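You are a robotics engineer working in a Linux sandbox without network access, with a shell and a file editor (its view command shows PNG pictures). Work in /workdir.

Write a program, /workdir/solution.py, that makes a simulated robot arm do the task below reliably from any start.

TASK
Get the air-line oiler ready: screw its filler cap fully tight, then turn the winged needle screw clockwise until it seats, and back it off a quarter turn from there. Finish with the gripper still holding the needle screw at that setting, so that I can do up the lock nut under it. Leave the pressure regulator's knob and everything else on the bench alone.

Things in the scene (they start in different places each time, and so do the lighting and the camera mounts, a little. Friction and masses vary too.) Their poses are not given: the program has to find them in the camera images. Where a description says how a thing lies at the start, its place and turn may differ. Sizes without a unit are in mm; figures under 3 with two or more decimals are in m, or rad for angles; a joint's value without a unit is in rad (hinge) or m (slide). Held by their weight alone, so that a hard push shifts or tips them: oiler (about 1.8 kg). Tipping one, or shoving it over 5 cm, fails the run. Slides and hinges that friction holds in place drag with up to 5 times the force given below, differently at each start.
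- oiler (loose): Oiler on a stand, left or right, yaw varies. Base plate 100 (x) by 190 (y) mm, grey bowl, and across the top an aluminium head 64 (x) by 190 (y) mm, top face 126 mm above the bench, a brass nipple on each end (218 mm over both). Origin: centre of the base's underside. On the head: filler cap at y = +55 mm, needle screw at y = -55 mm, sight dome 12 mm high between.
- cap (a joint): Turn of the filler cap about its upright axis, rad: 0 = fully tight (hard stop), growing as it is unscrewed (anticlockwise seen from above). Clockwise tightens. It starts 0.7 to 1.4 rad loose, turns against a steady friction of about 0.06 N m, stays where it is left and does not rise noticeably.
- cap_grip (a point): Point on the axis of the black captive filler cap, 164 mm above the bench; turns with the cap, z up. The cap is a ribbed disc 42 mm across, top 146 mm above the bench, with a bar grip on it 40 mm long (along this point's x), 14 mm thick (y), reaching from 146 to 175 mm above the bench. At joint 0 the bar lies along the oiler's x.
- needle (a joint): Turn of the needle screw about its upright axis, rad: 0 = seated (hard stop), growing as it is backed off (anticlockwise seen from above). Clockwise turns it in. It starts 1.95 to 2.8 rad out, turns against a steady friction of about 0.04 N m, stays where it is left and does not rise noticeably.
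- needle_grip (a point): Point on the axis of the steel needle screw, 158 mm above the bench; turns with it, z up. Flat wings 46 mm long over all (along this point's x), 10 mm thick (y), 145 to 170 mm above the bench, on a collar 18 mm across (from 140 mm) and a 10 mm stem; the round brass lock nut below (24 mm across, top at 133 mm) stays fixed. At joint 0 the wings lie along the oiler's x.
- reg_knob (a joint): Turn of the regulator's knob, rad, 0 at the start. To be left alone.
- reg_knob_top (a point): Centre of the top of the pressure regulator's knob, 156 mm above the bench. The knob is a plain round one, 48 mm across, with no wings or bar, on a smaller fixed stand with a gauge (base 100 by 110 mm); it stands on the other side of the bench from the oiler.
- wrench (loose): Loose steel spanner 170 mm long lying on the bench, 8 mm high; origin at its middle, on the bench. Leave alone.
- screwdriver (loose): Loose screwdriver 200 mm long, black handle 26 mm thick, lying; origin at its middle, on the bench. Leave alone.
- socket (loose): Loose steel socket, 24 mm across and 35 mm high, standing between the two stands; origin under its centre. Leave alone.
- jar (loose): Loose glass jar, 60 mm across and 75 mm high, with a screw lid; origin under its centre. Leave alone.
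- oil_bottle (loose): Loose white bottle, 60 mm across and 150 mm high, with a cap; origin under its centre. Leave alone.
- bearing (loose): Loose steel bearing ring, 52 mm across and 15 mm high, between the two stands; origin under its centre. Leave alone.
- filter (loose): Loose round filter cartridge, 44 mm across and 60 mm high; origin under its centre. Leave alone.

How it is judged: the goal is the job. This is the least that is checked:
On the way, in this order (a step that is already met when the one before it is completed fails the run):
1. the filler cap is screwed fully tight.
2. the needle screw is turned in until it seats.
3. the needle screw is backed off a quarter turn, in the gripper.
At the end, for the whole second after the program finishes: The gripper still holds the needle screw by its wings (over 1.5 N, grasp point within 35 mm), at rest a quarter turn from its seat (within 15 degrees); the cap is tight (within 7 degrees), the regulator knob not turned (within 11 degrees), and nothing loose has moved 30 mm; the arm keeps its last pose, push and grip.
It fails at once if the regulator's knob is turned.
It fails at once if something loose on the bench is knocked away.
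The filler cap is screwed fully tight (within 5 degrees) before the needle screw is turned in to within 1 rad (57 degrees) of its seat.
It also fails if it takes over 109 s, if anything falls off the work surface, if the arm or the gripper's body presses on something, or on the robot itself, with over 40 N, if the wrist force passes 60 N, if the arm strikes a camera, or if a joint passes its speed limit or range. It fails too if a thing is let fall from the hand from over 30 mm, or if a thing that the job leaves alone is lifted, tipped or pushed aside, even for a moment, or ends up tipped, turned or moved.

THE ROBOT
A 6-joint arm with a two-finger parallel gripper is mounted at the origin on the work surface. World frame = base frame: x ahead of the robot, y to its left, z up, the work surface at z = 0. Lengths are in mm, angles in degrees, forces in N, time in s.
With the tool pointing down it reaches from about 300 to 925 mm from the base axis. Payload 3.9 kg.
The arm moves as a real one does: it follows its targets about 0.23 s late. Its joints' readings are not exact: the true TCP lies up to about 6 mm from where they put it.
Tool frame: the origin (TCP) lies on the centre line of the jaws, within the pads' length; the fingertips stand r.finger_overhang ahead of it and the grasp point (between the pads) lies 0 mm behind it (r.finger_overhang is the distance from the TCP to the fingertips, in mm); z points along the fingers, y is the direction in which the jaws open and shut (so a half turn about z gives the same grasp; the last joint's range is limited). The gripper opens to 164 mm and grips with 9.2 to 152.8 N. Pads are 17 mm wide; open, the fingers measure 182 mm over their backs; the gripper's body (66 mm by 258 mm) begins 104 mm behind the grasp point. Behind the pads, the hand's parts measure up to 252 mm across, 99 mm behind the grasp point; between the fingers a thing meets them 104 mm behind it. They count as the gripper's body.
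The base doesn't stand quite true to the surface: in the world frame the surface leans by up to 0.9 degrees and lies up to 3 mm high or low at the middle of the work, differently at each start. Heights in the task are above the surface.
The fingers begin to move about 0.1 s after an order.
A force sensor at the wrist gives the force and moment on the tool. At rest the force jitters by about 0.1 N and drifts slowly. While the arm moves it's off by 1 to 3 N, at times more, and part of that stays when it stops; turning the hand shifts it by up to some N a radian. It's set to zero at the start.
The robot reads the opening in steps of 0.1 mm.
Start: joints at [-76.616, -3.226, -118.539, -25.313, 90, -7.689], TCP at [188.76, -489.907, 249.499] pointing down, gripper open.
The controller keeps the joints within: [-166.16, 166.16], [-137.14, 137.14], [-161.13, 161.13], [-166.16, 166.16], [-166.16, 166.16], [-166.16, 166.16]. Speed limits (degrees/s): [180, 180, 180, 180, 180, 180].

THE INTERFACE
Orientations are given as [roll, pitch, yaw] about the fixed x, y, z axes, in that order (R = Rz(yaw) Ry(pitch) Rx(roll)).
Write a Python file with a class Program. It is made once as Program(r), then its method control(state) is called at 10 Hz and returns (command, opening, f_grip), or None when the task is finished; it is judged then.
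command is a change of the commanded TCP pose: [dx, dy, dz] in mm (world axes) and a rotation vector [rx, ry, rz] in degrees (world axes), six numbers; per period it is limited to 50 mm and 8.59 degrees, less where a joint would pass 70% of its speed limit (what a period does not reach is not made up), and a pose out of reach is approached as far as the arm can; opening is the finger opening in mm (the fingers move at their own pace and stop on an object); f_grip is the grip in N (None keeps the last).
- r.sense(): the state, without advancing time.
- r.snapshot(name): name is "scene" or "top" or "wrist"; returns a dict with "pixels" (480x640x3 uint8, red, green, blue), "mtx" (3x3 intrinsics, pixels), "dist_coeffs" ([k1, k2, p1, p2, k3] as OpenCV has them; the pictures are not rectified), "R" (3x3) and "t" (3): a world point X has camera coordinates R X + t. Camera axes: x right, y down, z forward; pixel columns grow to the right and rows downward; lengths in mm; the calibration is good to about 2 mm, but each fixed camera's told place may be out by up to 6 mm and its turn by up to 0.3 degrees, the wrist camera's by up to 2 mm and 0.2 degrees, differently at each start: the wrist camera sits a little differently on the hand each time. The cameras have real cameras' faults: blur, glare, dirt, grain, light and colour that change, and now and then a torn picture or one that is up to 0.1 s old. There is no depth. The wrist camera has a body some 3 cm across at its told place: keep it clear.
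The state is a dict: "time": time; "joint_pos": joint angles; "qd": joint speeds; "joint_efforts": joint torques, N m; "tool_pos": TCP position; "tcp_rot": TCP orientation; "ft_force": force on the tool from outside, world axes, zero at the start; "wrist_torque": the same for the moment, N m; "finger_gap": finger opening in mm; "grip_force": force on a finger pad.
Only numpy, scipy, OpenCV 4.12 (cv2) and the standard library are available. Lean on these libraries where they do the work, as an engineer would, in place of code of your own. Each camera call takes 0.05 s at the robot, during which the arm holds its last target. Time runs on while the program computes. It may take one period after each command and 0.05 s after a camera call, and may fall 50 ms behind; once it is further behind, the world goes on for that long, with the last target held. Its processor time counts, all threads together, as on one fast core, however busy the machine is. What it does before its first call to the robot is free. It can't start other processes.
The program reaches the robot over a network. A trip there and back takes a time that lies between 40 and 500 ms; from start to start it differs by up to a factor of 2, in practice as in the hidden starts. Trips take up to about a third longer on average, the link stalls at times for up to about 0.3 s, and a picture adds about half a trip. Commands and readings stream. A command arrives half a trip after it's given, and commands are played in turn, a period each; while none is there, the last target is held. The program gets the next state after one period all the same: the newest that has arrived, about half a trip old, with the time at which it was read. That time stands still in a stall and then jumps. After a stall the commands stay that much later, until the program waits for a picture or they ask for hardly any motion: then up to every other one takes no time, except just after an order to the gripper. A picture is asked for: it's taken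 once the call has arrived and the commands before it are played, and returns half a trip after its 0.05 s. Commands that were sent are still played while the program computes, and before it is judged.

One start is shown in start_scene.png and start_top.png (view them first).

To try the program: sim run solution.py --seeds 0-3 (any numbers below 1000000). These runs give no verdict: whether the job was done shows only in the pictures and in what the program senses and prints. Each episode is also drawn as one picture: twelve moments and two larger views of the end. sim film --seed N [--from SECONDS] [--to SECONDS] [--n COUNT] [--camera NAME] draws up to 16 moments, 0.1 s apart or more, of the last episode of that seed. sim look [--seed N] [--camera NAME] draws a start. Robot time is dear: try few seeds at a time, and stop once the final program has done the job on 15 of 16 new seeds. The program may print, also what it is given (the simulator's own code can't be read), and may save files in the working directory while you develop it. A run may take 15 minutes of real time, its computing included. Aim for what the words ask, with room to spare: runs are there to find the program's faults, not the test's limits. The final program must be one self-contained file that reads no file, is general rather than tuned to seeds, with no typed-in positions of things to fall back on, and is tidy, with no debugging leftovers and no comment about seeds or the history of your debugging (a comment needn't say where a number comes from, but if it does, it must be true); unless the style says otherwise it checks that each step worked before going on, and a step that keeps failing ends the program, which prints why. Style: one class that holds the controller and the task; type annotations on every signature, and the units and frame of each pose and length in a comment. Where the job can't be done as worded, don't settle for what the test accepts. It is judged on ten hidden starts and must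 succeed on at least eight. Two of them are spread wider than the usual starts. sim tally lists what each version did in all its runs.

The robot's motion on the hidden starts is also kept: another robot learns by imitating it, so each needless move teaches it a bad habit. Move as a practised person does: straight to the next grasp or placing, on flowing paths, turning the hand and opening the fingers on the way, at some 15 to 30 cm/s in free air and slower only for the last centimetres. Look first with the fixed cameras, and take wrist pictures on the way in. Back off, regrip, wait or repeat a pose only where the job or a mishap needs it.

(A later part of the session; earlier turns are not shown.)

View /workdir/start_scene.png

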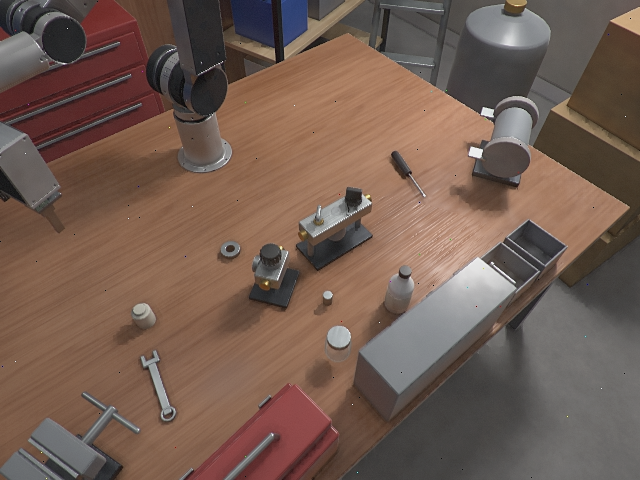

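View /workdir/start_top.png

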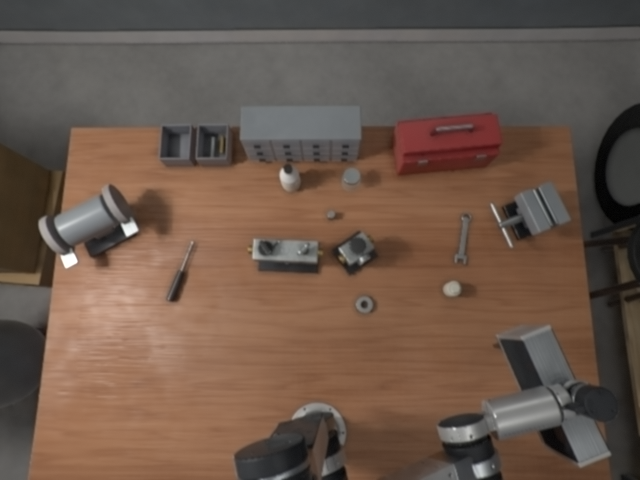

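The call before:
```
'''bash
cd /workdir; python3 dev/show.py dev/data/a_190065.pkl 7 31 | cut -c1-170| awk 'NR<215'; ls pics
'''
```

```text
 7.01 [501.65 -221.81 165.93 -128.90] [501.77 -222.26 166.77] -128.89 [ -0.14  -0.32  -0.33] [  0.01  -0.00  -0.01] 33.8 0.0 grip/wait
 7.11 [501.65 -221.81 165.93 -128.90] [501.75 -222.27 166.69] -128.90 [ -0.19  -0.33  -0.29] [  0.02  -0.00  -0.00] 19.2 0.0 grip/wait
 7.22 [501.65 -221.81 165.93 -128.90] [501.96 -222.18 166.74] -128.91 [  1.34  -0.26  -0.47] [ -0.03  -0.45  -0.02] 13.8 35.0 grip/wait
 7.32 [501.65 -221.81 165.93 -128.90] [501.92 -222.20 166.69] -128.91 [  1.13  -0.01  -0.21] [ -0.05  -0.47  -0.03] 13.8 35.0 grip/wait
 7.42 [501.65 -221.81 165.93 -128.90] [501.93 -222.19 166.71] -128.90 [  1.18   0.14  -0.21] [ -0.02  -0.47  -0.02] 13.8 35.0 grip/wait
 7.53 [501.65 -221.81 165.93 -128.90] [501.94 -222.18 166.72] -128.90 [  1.21   0.43   0.96] [  0.12  -0.47  -0.03] 13.8 35.0 grip/wait
 7.62 [501.65 -221.81 165.93 -128.90] [501.95 -222.19 166.71] -128.90 [  1.35   0.69   1.22] [  0.18  -0.50  -0.03] 13.8 35.0 grip/wait
 7.72 [501.65 -221.81 165.93 -128.90] [501.93 -222.20 166.70] -128.90 [  1.35   0.93   1.56] [  0.26  -0.52  -0.01] 13.8 35.0 grip/wait
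 7.80 [501.65 -221.81 165.93 -128.90] [501.92 -222.19 166.69] -128.90 [  1.50   1.06   1.69] [  0.31  -0.53  -0.03] 13.8 35.0 grip/wait
 7.92 [501.65 -221.81 165.93 -129.02] [501.94 -222.21 166.71] -128.90 [  1.37   1.50   1.91] [  0.43  -0.50  -0.02] 13.8 35.0 turn_to_stop/m
 8.03 [501.65 -221.81 165.93 -129.72] [501.94 -222.19 166.70] -128.90 [  1.50   1.83   2.28] [  0.49  -0.54  -0.02] 13.8 35.0 turn_to_stop/m
 8.08 [501.65 -221.81 165.93 -131.79] [501.92 -222.23 166.70] -128.90 [  1.59   1.85   2.17] [  0.53  -0.55  -0.01] 13.8 35.0 turn_to_stop/m
 8.18 [501.65 -221.81 165.93 -135.72] [501.91 -222.23 166.67] -128.91 [  1.65   2.02   2.41] [  0.59  -0.58  -0.01] 13.8 35.0 turn_to_stop/m
 8.28 [501.65 -221.81 165.93 -141.02] [501.92 -222.24 166.70] -128.91 [  1.72   2.43   2.54] [  0.65  -0.59  -0.03] 13.8 35.0 turn_to_stop/m
 8.39 [501.65 -221.81 165.93 -146.90] [501.93 -222.25 166.72] -128.90 [  1.63   2.53   2.61] [  0.72  -0.58  -0.02] 13.8 35.0 turn_to_stop/m
 8.49 [501.65 -221.81 165.93 -152.85] [501.92 -222.23 166.72] -128.93 [  1.61   2.84   2.63] [  0.79  -0.59  -0.01] 13.8 35.0 turn_to_stop/m
 8.59 [501.65 -221.81 165.93 -158.53] [501.91 -222.22 166.66] -129.12 [  1.78   3.15   2.78] [  0.85  -0.58   0.13] 13.8 35.0 turn_to_stop/m
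 8.68 [501.65 -221.81 165.93 -163.38] [501.92 -222.26 166.69] -129.68 [  2.42   2.97   2.68] [  0.77  -0.77   0.17] 13.8 35.0 turn_to_stop/m
 8.78 [501.65 -221.81 165.93 -166.69] [501.95 -222.28 166.71] -131.28 [  4.08   2.07   1.64] [  0.47  -1.31   0.19] 13.8 35.0 turn_to_stop/m
 8.91 [501.65 -221.81 165.93 -168.30] [501.84 -222.41 166.69] -135.46 [  4.59   0.20   1.10] [  0.19  -1.35   0.20] 13.8 35.0 turn_to_stop/m
 8.93 [501.65 -221.81 165.93 -168.81] [501.84 -222.45 166.71] -136.50 [  4.98  -0.12   1.16] [  0.13  -1.36   0.19] 13.8 35.0 turn_to_stop/m
 9.01 [501.65 -221.81 165.93 -168.90] [501.76 -222.55 166.69] -139.99 [  5.35  -0.79   0.67] [ -0.02  -1.37   0.21] 13.8 35.0 turn_to_stop/m
 9.21 [501.65 -221.81 165.93 -169.40] [501.60 -222.80 166.68] -150.84 [  4.19  -1.84   1.20] [ -0.38  -1.28   0.22] 13.8 35.0 turn_to_stop
 9.28 [501.65 -221.81 165.93 -169.90] [501.56 -222.92 166.69] -154.49 [  3.51  -2.90   0.79] [ -0.47  -1.22   0.22] 13.8 35.0 turn_to_stop
 9.42 [501.65 -221.81 165.93 -170.40] [501.47 -223.04 166.66] -161.28 [  2.96  -2.92   1.20] [ -0.59  -1.09   0.21] 13.8 35.0 turn_to_stop
 9.52 [501.65 -221.81 165.93 -170.90] [501.44 -223.10 166.67] -164.69 [  3.54  -3.78   1.54] [ -0.61  -1.01   0.20] 13.8 35.0 turn_to_stop
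 9.62 [501.65 -221.81 165.93 -171.40] [501.41 -223.15 166.67] -166.94 [  2.95  -3.66   1.49] [ -0.65  -0.92   0.20] 13.8 35.0 turn_to_stop
 9.72 [501.65 -221.81 165.93 -171.90] [501.43 -223.10 166.66] -167.96 [  2.55  -3.89   1.48] [ -0.68  -0.78   0.20] 13.8 35.0 turn_to_stop
 9.82 [501.65 -221.81 165.93 -172.40] [501.42 -223.14 166.66] -168.66 [  2.08  -3.94   1.68] [ -0.74  -0.60   0.20] 13.8 35.0 turn_to_stop
 9.82 [501.65 -221.81 165.93 -172.90] [501.44 -223.11 166.68] -168.72 [  1.72  -3.98   1.73] [ -0.72  -0.55   0.20] 13.8 35.0 turn_to_stop
 9.93 [501.65 -221.81 165.93 -173.40] [501.49 -223.00 166.65] -169.27 [  0.48  -3.74   2.72] [ -0.66  -0.15   0.20] 13.8 35.0 turn_to_stop
10.12 [501.65 -221.81 165.93 -173.90] [501.65 -222.74 166.67] -170.25 [  0.27  -3.81   4.11] [ -0.78  -0.16   0.20] 13.8 35.0 turn_to_stop
10.18 [501.65 -221.81 165.93 -174.40] [501.66 -222.66 166.65] -170.54 [  0.36  -4.19   4.62] [ -0.84  -0.15   0.20] 13.8 35.0 turn_to_stop
10.30 [501.65 -221.81 165.93 -174.90] [501.70 -222.60 166.64] -171.11 [  0.34  -4.75   5.12] [ -0.88  -0.19   0.20] 13.8 35.0 turn_to_stop
10.40 [501.65 -221.81 165.93 -175.40] [501.68 -222.63 166.64] -171.61 [  0.61  -4.41   4.49] [ -0.91  -0.26   0.21] 13.8 35.0 turn_to_stop
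10.50 [501.65 -221.81 165.93 -175.90] [501.70 -222.60 166.64] -172.11 [  0.29  -4.60   5.03] [ -0.92  -0.30   0.20] 13.8 35.0 turn_to_stop
10.59 [501.65 -221.81 165.93 -176.40] [501.71 -222.61 166.66] -172.57 [  0.52  -4.40   4.71] [ -0.89  -0.28   0.21] 13.8 35.0 turn_to_stop
10.69 [501.65 -221.81 165.93 -176.90] [501.70 -222.59 166.64] -173.07 [  0.86  -4.51   4.60] [ -0.89  -0.32   0.20] 13.8 35.0 turn_to_stop
10.82 [501.65 -221.81 165.93 -177.40] [501.74 -222.59 166.68] -173.74 [  0.71  -4.26   4.79] [ -0.87  -0.33   0.20] 13.8 35.0 turn_to_stop
10.93 [501.65 -221.81 165.93 -177.90] [501.69 -222.55 166.61] -174.23 [  0.82  -4.42   4.99] [ -0.89  -0.34   0.21] 13.8 35.0 turn_to_stop
11.02 [501.65 -221.81 165.93 -178.40] [501.77 -222.47 166.65] -174.69 [  0.81  -3.50   5.33] [ -0.60  -0.27   0.26] 13.8 35.0 turn_to_stop
11.08 [501.65 -221.81 165.93 -178.90] [501.87 -222.30 166.64] -175.01 [  1.00  -2.57   5.22] [ -0.43  -0.31   0.28] 13.8 35.1 turn_to_stop
11.19 [501.65 -221.81 165.93 -178.90] [501.99 -222.13 166.67] -175.55 [  1.58  -1.72   5.74] [ -0.20  -0.47   0.32] 13.8 35.1 turn_to_stop/w
11.29 [501.65 -221.81 165.93 -178.90] [502.08 -222.02 166.67] -176.04 [  1.53  -1.54   5.57] [ -0.08  -0.56   0.35] 13.8 35.1 turn_to_stop/w
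11.39 [501.65 -221.81 165.93 -178.90] [502.11 -221.93 166.68] -176.54 [  1.93  -1.30   5.77] [  0.02  -0.61   0.35] 13.8 35.1 turn_to_stop/w
11.52 [501.65 -221.81 165.93 -178.90] [502.18 -221.89 166.70] -177.17 [  2.00  -0.81   5.67] [  0.07  -0.64   0.37] 13.8 35.1 turn_to_stop/w
11.61 [501.65 -221.81 165.93 -178.90] [502.17 -221.82 166.65] -177.62 [  2.08  -0.74   5.80] [  0.11  -0.66   0.36] 13.8 35.1 turn_to_stop/w
11.65 [501.65 -221.81 165.93 -178.90] [502.16 -221.82 166.65] -177.83 [  2.21  -0.95   5.86] [  0.12  -0.66   0.36] 13.8 35.1 turn_to_stop/w
11.75 [501.65 -221.81 165.93 -178.90] [502.21 -221.80 166.66] -178.31 [  2.07  -0.81   5.70] [  0.13  -0.65   0.36] 13.8 35.1 release/wait
11.86 [501.65 -221.81 165.93 -178.90] [502.21 -221.83 166.69] -178.64 [  2.07  -0.80   5.73] [  0.12  -0.67   0.36] 13.8 35.1 release/wait
11.99 [501.65 -221.81 166.25 -178.90] [502.19 -221.79 166.64] -178.81 [  2.17  -0.71   5.81] [  0.12  -0.67   0.36] 13.8 35.1 approach/move
12.07 [501.65 -221.81 168.00 -178.90] [502.18 -221.82 166.67] -178.85 [  2.12  -0.86   5.81] [  0.13  -0.68   0.36] 13.8 35.1 approach/move
12.18 [501.64 -221.89 172.97 -178.78] [502.23 -221.81 166.69] -178.87 [  2.21  -0.71   5.95] [  0.12  -0.68   0.36] 13.8 35.1 approach/move
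12.28 [501.63 -222.35 181.56 -178.10] [502.19 -221.79 166.65] -178.88 [  2.16  -0.74   5.84] [  0.13  -0.67   0.34] 13.8 35.1 approach/move
12.41 [501.60 -223.82 190.92 -175.95] [501.71 -221.59 166.20] -178.95 [ -0.25  -0.15  -0.82] [  0.06   0.03   0.01] 18.8 0.0 approach/move
12.50 [501.52 -226.84 197.61 -171.54] [501.57 -221.64 166.12] -178.95 [ -0.23  -0.63  -0.49] [  0.00   0.01   0.00] 31.1 0.0 approach/move
12.58 [501.42 -231.26 200.91 -165.08] [501.49 -221.76 166.12] -178.95 [ -0.19  -0.42  -0.49] [  0.01  -0.00   0.01] 43.3 0.0 approach/move
12.71 [501.29 -236.44 202.19 -157.50] [501.01 -221.69 165.84] -178.95 [ -0.05  -0.34  -0.88] [  0.01  -0.01   0.01] 49.6 0.0 approach/move
12.80 [501.16 -241.88 202.80 -149.56] [500.71 -221.57 167.00] -178.93 [ -0.50  -0.53  -1.04] [  0.03   0.01   0.01] 49.9 0.0 approach/move
12.89 [501.03 -247.35 203.32 -141.56] [501.04 -221.82 170.88] -178.76 [  0.34  -0.39  -1.63] [  0.03  -0.00   0.01] 50.0 0.0 approach/move
12.99 [500.90 -252.82 203.83 -133.56] [501.48 -222.30 177.64] -178.10 [  0.16   0.04  -0.83] [  0.04   0.01  -0.01] 50.0 0.0 approach/move
13.10 [500.77 -258.29 204.34 -125.56] [501.81 -223.71 186.25] -176.20 [ -0.17  -0.43  -0.42] [  0.05   0.00   0.01] 50.0 0.0 approach/move
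13.17 [500.64 -263.77 204.85 -117.56] [501.87 -225.14 191.02] -174.10 [ -0.19   0.01  -0.23] [  0.05  -0.00  -0.01] 50.0 0.0 approach/move
13.25 [500.51 -269.24 205.36 -109.56] [501.84 -227.71 195.78] -170.38 [ -0.99  -0.66  -0.36] [  0.04   0.01   0.00] 50.0 0.0 approach/move
13.31 [500.38 -274.71 205.87 -101.56] [501.81 -229.93 198.24] -167.10 [ -0.89  -0.82   0.27] [  0.04  -0.00  -0.01] 50.0 0.0 approach/move
13.53 [500.25 -280.18 206.38 -93.56] [501.55 -240.32 203.50] -151.97 [  0.06  -0.99  -1.81] [  0.03   0.00  -0.00] 50.0 0.0 approach/move
13.59 [500.12 -285.66 206.89 -85.56] [501.43 -243.80 204.16] -146.83 [ -0.14  -1.09  -2.75] [  0.02   0.01   0.00] 50.0 0.0 approach/move
13.69 [499.98 -291.13 207.40 -77.56] [501.28 -249.20 204.91] -138.98 [ -0.83  -0.73  -0.37] [  0.02   0.01   0.01] 50.0 0.0 approach/move
13.72 [499.85 -296.60 207.91 -69.56] [501.24 -251.02 205.12] -136.34 [ -0.69  -0.75  -1.28] [  0.01   0.01   0.01] 50.0 0.0 approach/move
13.82 [499.72 -302.07 208.42 -61.56] [501.11 -256.43 205.69] -128.39 [  0.71  -1.48  -0.11] [  0.02   0.01   0.00] 50.0 0.0 approach/move
13.97 [499.59 -307.44 208.93 -53.72] [500.91 -264.16 206.46] -117.07 [ -0.69  -0.11  -0.97] [  0.03   0.00   0.00] 50.0 0.0 approach/move
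14.12 [499.48 -312.32 209.38 -46.59] [500.71 -272.84 207.28] -104.42 [ -1.85   0.45  -0.33] [  0.02  -0.01   0.00] 50.0 0.0 approach/move
14.22 [499.39 -316.01 209.73 -41.20] [500.55 -278.28 207.74]  -96.42 [ -0.01  -1.12  -0.42] [  0.01   0.01  -0.00] 50.0 0.0 approach/move
14.32 [499.34 -318.04 209.91 -38.23] [500.43 -283.77 208.32]  -88.42 [  0.26   0.12  -0.45] [  0.01   0.01  -0.01] 50.0 0.0 approach/move
14.43 [499.32 -318.78 209.98 -37.14] [500.31 -289.26 208.83]  -80.42 [  0.21  -0.06  -0.03] [  0.01  -0.01   0.00] 50.0 0.0 approach/move
14.53 [499.32 -318.94 210.00 -36.91] [500.19 -294.71 209.35]  -72.42 [ -0.17   0.77  -0.51] [  0.02   0.00  -0.01] 50.0 0.0 approach/move
14.62 [499.32 -318.95 210.00 -36.90] [500.04 -300.16 209.85]  -64.47 [  0.18  -0.52  -0.52] [  0.01   0.00  -0.01] 50.0 0.0 approach/move
14.72 [499.32 -318.95 210.00 -36.90] [499.92 -305.41 210.34]  -56.79 [ -0.82  -0.19   0.23] [ -0.00   0.01   0.01] 50.0 0.0 approach/inspe
14.78 [499.32 -318.95 210.00 -36.90] [499.86 -307.90 210.59]  -53.21 [ -0.14  -0.16  -0.20] [  0.01   0.01   0.01] 50.0 0.0 approach/inspe
14.88 [499.32 -318.95 210.00 -36.90] [499.75 -312.12 210.97]  -47.08 [ -0.42  -0.51  -0.15] [ -0.00   0.01   0.00] 50.0 0.0 approach/inspe
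14.93 [499.39 -319.08 209.80 -37.07] [499.68 -314.05 211.17]  -44.28 [ -0.89  -0.64  -0.20] [ -0.01   0.00   0.01] 50.0 0.0 approach/move
15.98 [499.72 -319.76 208.73 -37.94] [499.38 -319.34 210.62]  -36.90 [  0.17  -0.22  -0.36] [  0.01  -0.01   0.00] 50.0 0.0 approach/move
16.07 [500.63 -321.59 205.58 -40.28] [499.35 -319.33 210.57]  -36.89 [  0.14  -0.06  -0.45] [  0.02  -0.01   0.00] 50.0 0.0 approach/move
16.15 [502.07 -324.46 199.74 -43.96] [499.37 -319.35 210.61]  -36.90 [  0.20  -0.05  -0.37] [  0.03  -0.01  -0.01] 50.0 0.0 approach/move
16.23 [503.42 -327.17 192.10 -47.44] [499.37 -319.34 210.61]  -36.90 [  0.11  -0.10  -0.39] [  0.03  -0.01   0.00] 50.0 0.0 approach/move
16.32 [504.18 -328.72 184.00 -49.41] [499.35 -319.36 210.59]  -36.90 [  0.07  -0.13  -0.35] [  0.01   0.00   0.00] 50.0 0.0 approach/move
16.46 [504.44 -329.24 176.32 -50.09] [499.33 -319.34 210.28]  -37.02 [ -0.13  -0.20  -0.10] [  0.02   0.00   0.01] 50.0 0.0 approach/move
16.57 [504.49 -329.33 169.85 -50.20] [499.62 -319.92 209.45]  -37.74 [ -0.04   0.05   0.03] [  0.04   0.01   0.01] 50.0 0.0 approach/move
16.67 [504.49 -329.33 165.44 -50.20] [500.50 -321.40 207.59]  -39.37 [ -0.76  -0.34   0.40] [  0.04   0.03  -0.00] 50.0 0.0 approach/move
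16.75 [504.49 -329.33 163.30 -50.20] [501.76 -323.40 204.85]  -41.46 [  0.22  -0.59  -0.17] [  0.04  -0.00   0.01] 50.0 0.0 approach/move
16.82 [504.49 -329.33 162.62 -50.20] [502.89 -325.37 201.08]  -43.66 [  0.29  -0.08  -0.99] [  0.01  -0.01  -0.01] 50.0 0.0 approach/move
16.93 [504.49 -329.33 162.51 -50.20] [503.94 -327.52 194.35]  -46.34 [ -0.32   1.12   0.21] [  0.01  -0.01  -0.00] 50.0 0.0 approach/move
17.02 [504.49 -329.33 162.51 -50.20] [504.62 -328.93 187.55]  -48.10 [  0.45  -0.23   0.01] [ -0.02  -0.02  -0.01] 50.0 0.0 grip/wait
17.15 [504.49 -329.33 162.51 -50.20] [504.71 -329.59 177.83]  -49.46 [  0.23   0.57  -1.40] [  0.01   0.01  -0.01] 50.0 0.0 grip/wait
17.25 [504.49 -329.33 162.51 -50.20] [504.70 -329.78 172.73]  -49.89 [  0.21  -0.56  -1.21] [  0.02   0.01  -0.00] 50.0 0.0 grip/wait
17.37 [504.49 -329.33 162.51 -50.20] [504.67 -329.79 168.11]  -50.09 [ -0.16  -0.39  -0.79] [  0.02  -0.00  -0.00] 50.0 0.0 grip/wait
17.45 [504.49 -329.33 162.51 -50.20] [504.63 -329.78 165.96]  -50.15 [ -0.14  -0.07  -0.96] [  0.02   0.00   0.00] 50.0 0.0 grip/wait
17.55 [504.49 -329.33 162.51 -50.20] [504.61 -329.78 164.47]  -50.18 [ -0.29  -0.09  -0.70] [  0.02   0.01  -0.00] 50.0 0.0 grip/wait
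17.66 [504.49 -329.33 162.51 -50.20] [504.64 -329.76 163.75]  -50.19 [  0.03  -0.26  -0.51] [  0.02  -0.01  -0.00] 50.0 0.0 grip/wait
17.72 [504.49 -329.33 162.51 -50.20] [504.62 -329.78 163.52]  -50.20 [  0.03   0.04  -0.27] [  0.03   0.00  -0.01] 50.0 0.0 grip/wait
17.80 [504.49 -329.33 162.51 -50.20] [504.60 -329.77 163.35]  -50.20 [ -0.02   0.07  -0.27] [  0.02  -0.01   0.01] 49.4 0.0 grip/wait
17.87 [504.49 -329.33 162.51 -50.20] [504.60 -329.77 163.27]  -50.20 [ -0.08   0.11  -0.40] [  0.02  -0.00   0.01] 43.0 0.0 grip/wait
17.96 [504.49 -329.33 162.51 -50.20] [504.62 -329.77 163.27]  -50.20 [ -0.00   0.02  -0.24] [  0.02  -0.01   0.00] 30.2 0.0 grip/wait
18.16 [504.49 -329.33 162.51 -50.20] [504.07 -330.50 163.21]  -50.22 [ -2.25  -1.24   1.35] [ -0.22   0.59   0.14] 10.0 29.4 grip/wait
18.27 [504.49 -329.33 162.51 -50.20] [504.06 -330.47 163.18]  -50.22 [ -2.77  -1.70   1.39] [ -0.39   0.75   0.15] 10.0 29.4 grip/wait
18.36 [504.49 -329.33 162.51 -50.20] [504.11 -330.44 163.24]  -50.22 [ -3.26  -2.10   1.44] [ -0.54   0.89   0.15] 10.0 29.4 grip/wait
18.46 [504.49 -329.33 162.51 -50.20] [504.11 -330.42 163.19]  -50.23 [ -3.78  -2.85   1.42] [ -0.71   1.04   0.16] 10.0 29.4 grip/wait
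18.57 [504.49 -329.33 162.51 -50.20] [504.22 -330.31 163.21]  -50.22 [ -2.97  -3.34   1.09] [ -0.85   0.85   0.16] 10.0 29.4 grip/wait
18.68 [504.49 -329.33 162.51 -50.20] [504.29 -330.20 163.19]  -50.22 [ -2.90  -3.52   1.04] [ -0.92   0.80   0.15] 10.0 29.4 grip/wait
18.77 [504.49 -329.33 162.51 -50.33] [504.37 -330.13 163.22]  -50.22 [ -2.94  -3.49   1.12] [ -0.93   0.80   0.16] 10.0 29.4 turn_to_stop/m
18.87 [504.49 -329.33 162.51 -51.03] [504.39 -330.13 163.21]  -50.23 [ -2.87  -3.59   1.15] [ -0.92   0.79   0.17] 10.0 29.4 turn_to_stop/m
18.98 [504.49 -329.33 162.51 -53.10] [504.42 -330.05 163.21]  -50.22 [ -2.85  -3.57   1.19] [ -0.94   0.79   0.17] 10.0 29.4 turn_to_stop/m
19.07 [504.49 -329.33 162.51 -57.03] [504.44 -330.03 163.19]  -50.22 [ -2.80  -3.61   1.08] [ -0.94   0.79   0.16] 10.0 29.4 turn_to_stop/m
19.18 [504.49 -329.33 162.51 -62.33] [504.42 -330.02 163.18]  -50.23 [ -2.95  -3.64   1.93] [ -0.94   0.82   0.15] 10.0 29.4 turn_to_stop/m
19.22 [504.49 -329.33 162.51 -68.20] [504.47 -330.02 163.18]  -50.22 [ -3.06  -3.53   2.08] [ -0.94   0.82   0.16] 10.0 29.4 turn_to_stop/m
19.32 [504.49 -329.33 162.51 -74.20] [504.43 -330.01 163.16]  -50.29 [ -2.90  -3.68   2.20] [ -0.92   0.84   0.16] 10.0 29.4 turn_to_stop/m
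19.44 [504.49 -329.33 162.51 -80.20] [504.48 -329.99 163.21]  -50.86 [ -3.39  -3.76   2.44] [ -0.93   0.85   0.15] 10.0 29.4 turn_to_stop/m
19.53 [504.49 -329.33 162.51 -86.20] [504.47 -329.99 163.17]  -51.95 [ -2.76  -3.93   2.21] [ -0.92   0.83   0.16] 10.0 29.4 turn_to_stop/m
19.63 [504.49 -329.33 162.51 -92.20] [504.49 -329.98 163.19]  -54.23 [ -2.61  -3.85   2.33] [ -0.93   0.77   0.18] 10.0 29.4 turn_to_stop/m
19.73 [504.49 -329.33 162.51 -98.20] [504.53 -329.93 163.19]  -57.88 [ -2.41  -3.92   2.64] [ -0.92   0.64   0.18] 10.0 29.4 turn_to_stop/m
19.82 [504.49 -329.33 162.51 -104.20] [504.58 -329.88 163.20]  -62.19 [ -1.09  -5.02   1.81] [ -1.02   0.46   0.18] 10.0 29.4 turn_to_stop/m
19.93 [504.49 -329.33 162.51 -110.20] [504.64 -329.83 163.21]  -67.55 [ -1.65  -5.05   1.95] [ -1.15   0.20   0.18] 10.0 29.4 turn_to_stop/m
20.02 [504.49 -329.33 162.51 -116.20] [504.70 -329.74 163.19]  -72.78 [ -1.14  -4.34   1.82] [ -1.06   0.13   0.18] 10.0 29.4 turn_to_stop/m
20.12 [504.49 -329.33 162.51 -122.20] [504.82 -329.63 163.23]  -79.14 [ -0.24  -4.77   1.00] [ -1.06   0.01   0.17] 10.0 29.4 turn_to_stop/m
20.23 [504.49 -329.33 162.51 -128.20] [504.87 -329.54 163.22]  -85.09 [ -0.65  -3.35   1.62] [ -0.92   0.06   0.18] 10.0 29.4 turn_to_stop/m
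20.36 [504.49 -329.33 162.51 -134.20] [504.94 -329.43 163.19]  -92.71 [ -0.39  -3.32   1.76] [ -0.88  -0.04   0.18] 10.0 29.4 turn_to_stop/m
20.48 [504.49 -329.33 162.51 -140.20] [505.01 -329.39 163.24]  -99.07 [  0.38  -3.91   2.15] [ -0.81  -0.10   0.19] 10.0 29.4 turn_to_stop/m
20.54 [504.49 -329.33 162.51 -146.20] [505.04 -329.32 163.18] -102.86 [  1.14  -4.37   2.28] [ -0.83  -0.17   0.18] 10.0 29.4 turn_to_stop/m
20.62 [504.49 -329.33 162.51 -152.20] [505.08 -329.28 163.21] -107.70 [  0.19  -3.37   1.48] [ -0.69  -0.08   0.18] 10.0 29.4 turn_to_stop/m
20.71 [504.49 -329.33 162.51 -158.16] [505.09 -329.24 163.20] -112.62 [ -0.33  -4.44   1.61] [ -0.69  -0.17   0.18] 10.0 29.4 turn_to_stop/m
20.81 [504.49 -329.33 162.51 -163.84] [505.15 -329.20 163.22] -118.57 [  0.40  -3.56   1.85] [ -0.64  -0.17   0.18] 10.0 29.4 turn_to_stop/m
20.91 [504.49 -329.33 162.51 -168.68] [505.13 -329.17 163.19] -124.55 [  0.87  -3.26   2.54] [ -0.61  -0.20   0.18] 10.0 29.4 turn_to_stop/m
21.07 [504.49 -329.33 162.51 -171.99] [505.21 -329.17 163.25] -134.05 [  0.09  -3.49   1.56] [ -0.57  -0.21   0.19] 10.0 29.4 turn_to_stop/m
21.16 [504.49 -329.33 162.51 -173.61] [505.19 -329.15 163.23] -139.54 [  0.98  -3.20   2.30] [ -0.55  -0.21   0.18] 10.0 29.4 turn_to_stop/m
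21.26 [504.49 -329.33 162.51 -174.12] [505.19 -329.13 163.22] -145.46 [  0.15  -2.76   2.03] [ -0.53  -0.22   0.19] 10.0 29.4 turn_to_stop/m
21.34 [504.49 -329.33 162.51 -174.20] [505.20 -329.11 163.21] -150.27 [ -0.15  -2.98   1.41] [ -0.54  -0.21   0.19] 10.0 29.4 turn_to_stop/m
21.48 [504.49 -329.33 162.51 -174.70] [505.19 -329.13 163.22] -157.90 [  0.27  -2.64   2.86] [ -0.59  -0.16   0.18] 10.0 29.4 turn_to_stop
21.57 [504.49 -329.33 162.51 -175.20] [505.20 -329.11 163.20] -163.18 [ -0.90  -3.50   2.43] [ -0.63  -0.13   0.18] 10.0 29.4 turn_to_stop
21.62 [504.49 -329.33 162.51 -175.70] [505.21 -329.15 163.22] -165.13 [ -0.68  -3.94   2.04] [ -0.63  -0.11   0.19] 10.0 29.4 turn_to_stop
21.72 [504.49 -329.33 162.51 -176.20] [505.19 -329.13 163.23] -168.78 [ -0.34  -3.97   3.26] [ -0.67  -0.08   0.18] 10.0 29.4 turn_to_stop
21.82 [504.49 -329.33 162.51 -176.70] [505.19 -329.11 163.19] -171.24 [ -0.51  -4.11   2.74] [ -0.69  -0.08   0.18] 10.0 29.4 turn_to_stop
21.93 [504.49 -329.33 162.51 -177.20] [505.19 -329.11 163.23] -172.92 [ -0.97  -3.98   2.60] [ -0.71  -0.05   0.18] 10.0 29.4 turn_to_stop
22.03 [504.49 -329.33 162.51 -177.70] [505.16 -329.19 163.21] -173.69 [  0.14  -3.17   1.82] [ -0.53  -0.33   0.17] 10.0 29.4 turn_to_stop
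22.14 [504.49 -329.33 162.51 -178.20] [505.14 -329.20 163.22] -174.29 [  1.09  -2.89   1.67] [ -0.31  -0.60   0.17] 10.0 29.4 turn_to_stop
22.26 [504.49 -329.33 162.51 -178.70] [505.11 -329.21 163.19] -174.89 [  1.36  -1.46   2.35] [ -0.03  -0.70   0.16] 10.0 29.4 turn_to_stop
22.38 [504.49 -329.33 162.51 -179.20] [505.08 -329.23 163.20] -175.47 [  1.65  -0.45   2.50] [  0.19  -0.77   0.16] 10.0 29.4 turn_to_stop
22.48 [504.49 -329.33 162.51 -179.70] [505.06 -329.26 163.22] -175.97 [  1.19   0.17   2.87] [  0.41  -0.77   0.16] 10.0 29.4 turn_to_stop
22.50 [504.49 -329.33 162.51 -180.20] [505.05 -329.26 163.22] -176.10 [  1.68   0.16   2.74] [  0.46  -0.83   0.16] 10.0 29.4 turn_to_stop
22.60 [504.49 -329.33 162.51 -180.70] [505.04 -329.31 163.26] -176.60 [  1.88   0.51   2.97] [  0.57  -0.82   0.16] 10.0 29.4 turn_to_stop
22.71 [504.49 -329.33 162.51 -181.20] [504.97 -329.36 163.21] -177.14 [  1.91   1.43   3.17] [  0.81  -0.85   0.16] 10.0 29.4 turn_to_stop
22.84 [504.49 -329.33 162.51 -181.70] [504.93 -329.39 163.19] -177.80 [  1.92   2.29   3.01] [  0.99  -0.83   0.15] 10.0 29.4 turn_to_stop
22.98 [504.49 -329.33 162.51 -182.20] [504.86 -329.43 163.16] -178.47 [  2.01   2.73   3.33] [  1.11  -0.82   0.16] 10.0 29.4 turn_to_stop
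23.07 [504.49 -329.33 162.51 -182.70] [504.83 -329.49 163.17] -178.97 [  1.99   3.03   3.09] [  1.17  -0.80   0.16] 10.0 29.4 turn_to_stop
23.18 [504.49 -329.33 162.51 -183.20] [504.82 -329.55 163.23] -179.47 [  1.74   2.82   3.32] [  1.20  -0.79   0.14] 10.0 29.4 turn_to_stop
23.27 [504.49 -329.33 162.51 -183.70] [504.78 -329.56 163.20] -179.93 [  2.03   3.02   3.57] [  1.17  -0.83   0.15] 10.0 29.4 turn_to_stop
23.37 [504.49 -329.33 162.51 -184.20] [504.78 -329.58 163.20]  179.57 [  2.34   2.56   3.80] [  1.16  -0.85   0.15] 10.0 29.4 turn_to_stop
23.45 [504.49 -329.33 162.51 -184.20] [504.74 -329.58 163.18]  179.16 [  2.08   2.84   3.46] [  1.12  -0.87   0.15] 10.0 29.4 turn_to_stop/w
23.57 [504.49 -329.33 162.51 -184.20] [504.70 -329.64 163.20]  178.54 [  1.44   2.67   3.85] [  1.12  -0.71   0.21] 10.0 29.6 turn_to_stop/w
23.68 [504.49 -329.33 162.51 -184.20] [504.62 -329.68 163.16]  178.04 [  0.61   2.70   4.71] [  1.11  -0.52   0.26] 10.0 29.7 turn_to_stop/w
23.77 [504.49 -329.33 162.51 -184.20] [504.56 -329.82 163.18]  177.55 [ -0.08   2.57   5.36] [  1.06  -0.31   0.30] 10.1 29.9 turn_to_stop/w
23.82 [504.49 -329.33 162.51 -184.20] [504.49 -329.80 163.15]  177.34 [ -0.52   2.80   5.54] [  1.05  -0.22   0.32] 10.1 30.0 turn_to_stop/w
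23.86 [504.49 -329.33 162.51 -184.20] [504.44 -329.87 163.13]  177.13 [ -0.73   2.72   5.60] [  1.02  -0.15   0.34] 10.1 30.0 turn_to_stop/w
23.96 [504.49 -329.33 162.51 -184.07] [504.34 -329.93 163.10]  176.65 [ -1.49   2.26   6.06] [  0.94   0.02   0.37] 10.1 30.2 move
24.13 [504.49 -329.33 162.51 -183.38] [504.21 -330.12 163.14]  176.05 [ -2.08   1.95   6.10] [  0.87   0.19   0.39] 10.2 30.3 move
24.23 [504.49 -329.33 162.51 -181.30] [504.22 -330.10 163.13]  175.93 [ -2.22   1.90   6.17] [  0.86   0.21   0.39] 10.2 30.3 move
24.38 [504.49 -329.33 162.51 -177.38] [504.22 -330.14 163.16]  175.87 [ -2.25   1.90   6.19] [  0.85   0.24   0.39] 10.2 30.4 move
24.46 [504.49 -329.33 162.51 -172.07] [504.21 -330.14 163.17]  175.85 [ -2.35   1.99   6.20] [  0.85   0.23   0.40] 10.2 30.4 move
24.56 [504.49 -329.33 162.51 -166.20] [504.21 -330.14 163.14]  175.84 [ -2.29   1.96   6.20] [  0.85   0.24   0.39] 10.2 30.4 move
24.68 [504.49 -329.33 162.51 -160.20] [504.20 -330.16 163.16]  175.88 [ -2.09   1.81   6.24] [  0.86   0.24   0.37] 10.2 30.3 move
24.76 [504.49 -329.33 162.51 -154.20] [504.17 -330.12 163.13]  176.25 [ -2.36   1.63   6.37] [  0.88   0.24   0.34] 10.1 30.1 move
24.86 [504.49 -329.33 162.51 -148.20] [504.19 -330.11 163.13]  177.43 [ -1.97   2.57   6.08] [  1.01   0.17   0.15] 10.0 29.5 move
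24.97 [504.49 -329.33 162.51 -142.20] [504.14 -330.19 163.15] -179.90 [  0.12   1.94   6.41] [  0.53  -0.23  -0.15] 9.7 30.0 move
25.05 [504.49 -329.33 162.51 -136.20] [504.12 -330.19 163.12] -176.74 [ -0.25   3.79   7.17] [  0.98  -0.02  -0.19] 9.7 30.1 move
25.15 [504.49 -329.33 162.51 -130.20] [504.13 -330.14 163.12] -171.98 [  0.07   3.44   6.77] [  1.21  -0.18  -0.19] 9.7 30.1 move
25.27 [504.49 -329.33 162.51 -124.20] [504.17 -330.15 163.15] -165.92 [ -0.11   3.80   6.78] [  1.26  -0.14  -0.18] 9.7 30.0 move
25.37 [504.49 -329.33 162.51 -118.20] [504.18 -330.11 163.13] -160.72 [  0.53   2.96   7.00] [  1.06  -0.31  -0.19] 9.7 30.0 move
25.48 [504.49 -329.33 162.51 -112.20] [504.19 -330.12 163.13] -154.68 [  0.16   3.70   7.40] [  1.30  -0.22  -0.18] 9.7 30.0 move
25.57 [504.49 -329.33 162.51 -106.20] [504.18 -330.07 163.10] -149.09 [ -0.61   4.24   7.65] [  1.32  -0.12  -0.17] 9.7 30.1 move
25.68 [504.49 -329.33 162.51 -100.33] [504.17 -330.11 163.11] -144.19 [  0.19   2.26   7.32] [  1.03  -0.28  -0.19] 9.7 30.1 move
25.77 [504.49 -329.33 162.51 -95.03] [504.16 -330.08 163.08] -138.89 [ -0.94   3.68   7.37] [  1.14  -0.11  -0.18] 9.7 30.1 move
25.88 [504.49 -329.33 162.51 -91.10] [504.17 -330.10 163.10] -133.24 [ -1.25   3.38   7.76] [  1.10  -0.02  -0.18] 9.7 30.1 move
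25.94 [504.49 -329.33 162.51 -89.03] [504.14 -330.08 163.08] -129.36 [ -1.03   2.75   6.50] [  1.07   0.05  -0.19] 9.7 30.1 move
26.04 [504.49 -329.33 162.51 -88.33] [504.19 -330.11 163.12] -123.44 [ -0.99   2.41   6.36] [  0.86   0.02  -0.19] 9.7 30.1 move
26.12 [504.49 -329.33 162.51 -88.20] [504.18 -330.12 163.12] -118.98 [ -1.63   3.69   6.73] [  0.86   0.14  -0.18] 9.7 30.1 move
26.27 [504.49 -329.33 162.51 -88.20] [504.15 -330.15 163.11] -109.53 [ -0.96   2.60   7.05] [  0.72   0.09  -0.17] 9.7 30.2 wait
26.35 [504.49 -329.33 162.51 -88.20] [504.14 -330.16 163.12] -105.15 [ -0.56   1.79   6.43] [  0.62   0.04  -0.18] 9.7 30.2 wait
26.44 [504.49 -329.33 162.51 -88.20] [504.11 -330.18 163.09] -100.14 [ -1.24   2.59   6.66] [  0.68   0.18  -0.18] 9.7 30.2 wait
26.56 [504.49 -329.33 162.51 -88.20] [504.09 -330.19 163.07]  -94.87 [ -2.51   2.09   7.18] [  0.70   0.24  -0.18] 9.7 30.2 wait
26.66 [504.49 -329.33 162.51 -88.20] [504.07 -330.23 163.08]  -91.79 [ -2.18   2.73   6.97] [  0.75   0.34  -0.16] 9.7 30.2 wait
26.76 [504.49 -329.33 162.51 -88.20] [504.06 -330.23 163.11]  -89.98 [ -1.77   1.86   6.49] [  0.66   0.26  -0.16] 9.7 30.2 wait
26.80 [504.49 -329.33 162.51 -88.20] [504.06 -330.24 163.11]  -89.51 [ -1.93   2.00   6.76] [  0.69   0.30  -0.16] 9.7 30.2 wait
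26.86 [504.49 -329.33 162.51 -88.20] [504.06 -330.25 163.12]  -89.06 [ -2.39   1.96   6.96] [  0.72   0.36  -0.15] 9.7 30.2 wait
27.06 [504.49 -329.33 162.51 -88.20] [504.06 -330.25 163.13]  -88.46 [ -1.44   1.54   6.48] [  0.57   0.15  -0.16] 9.7 30.2 
film_22_0.png
film_22_1.png
film_22_2.png
film_22_3.png
film_22_4.png
film_22_5.png
film_24_2.png
film_24_3.png
look_1.png
look_2.png
look_3.png
look_4.png
look_5.png
```

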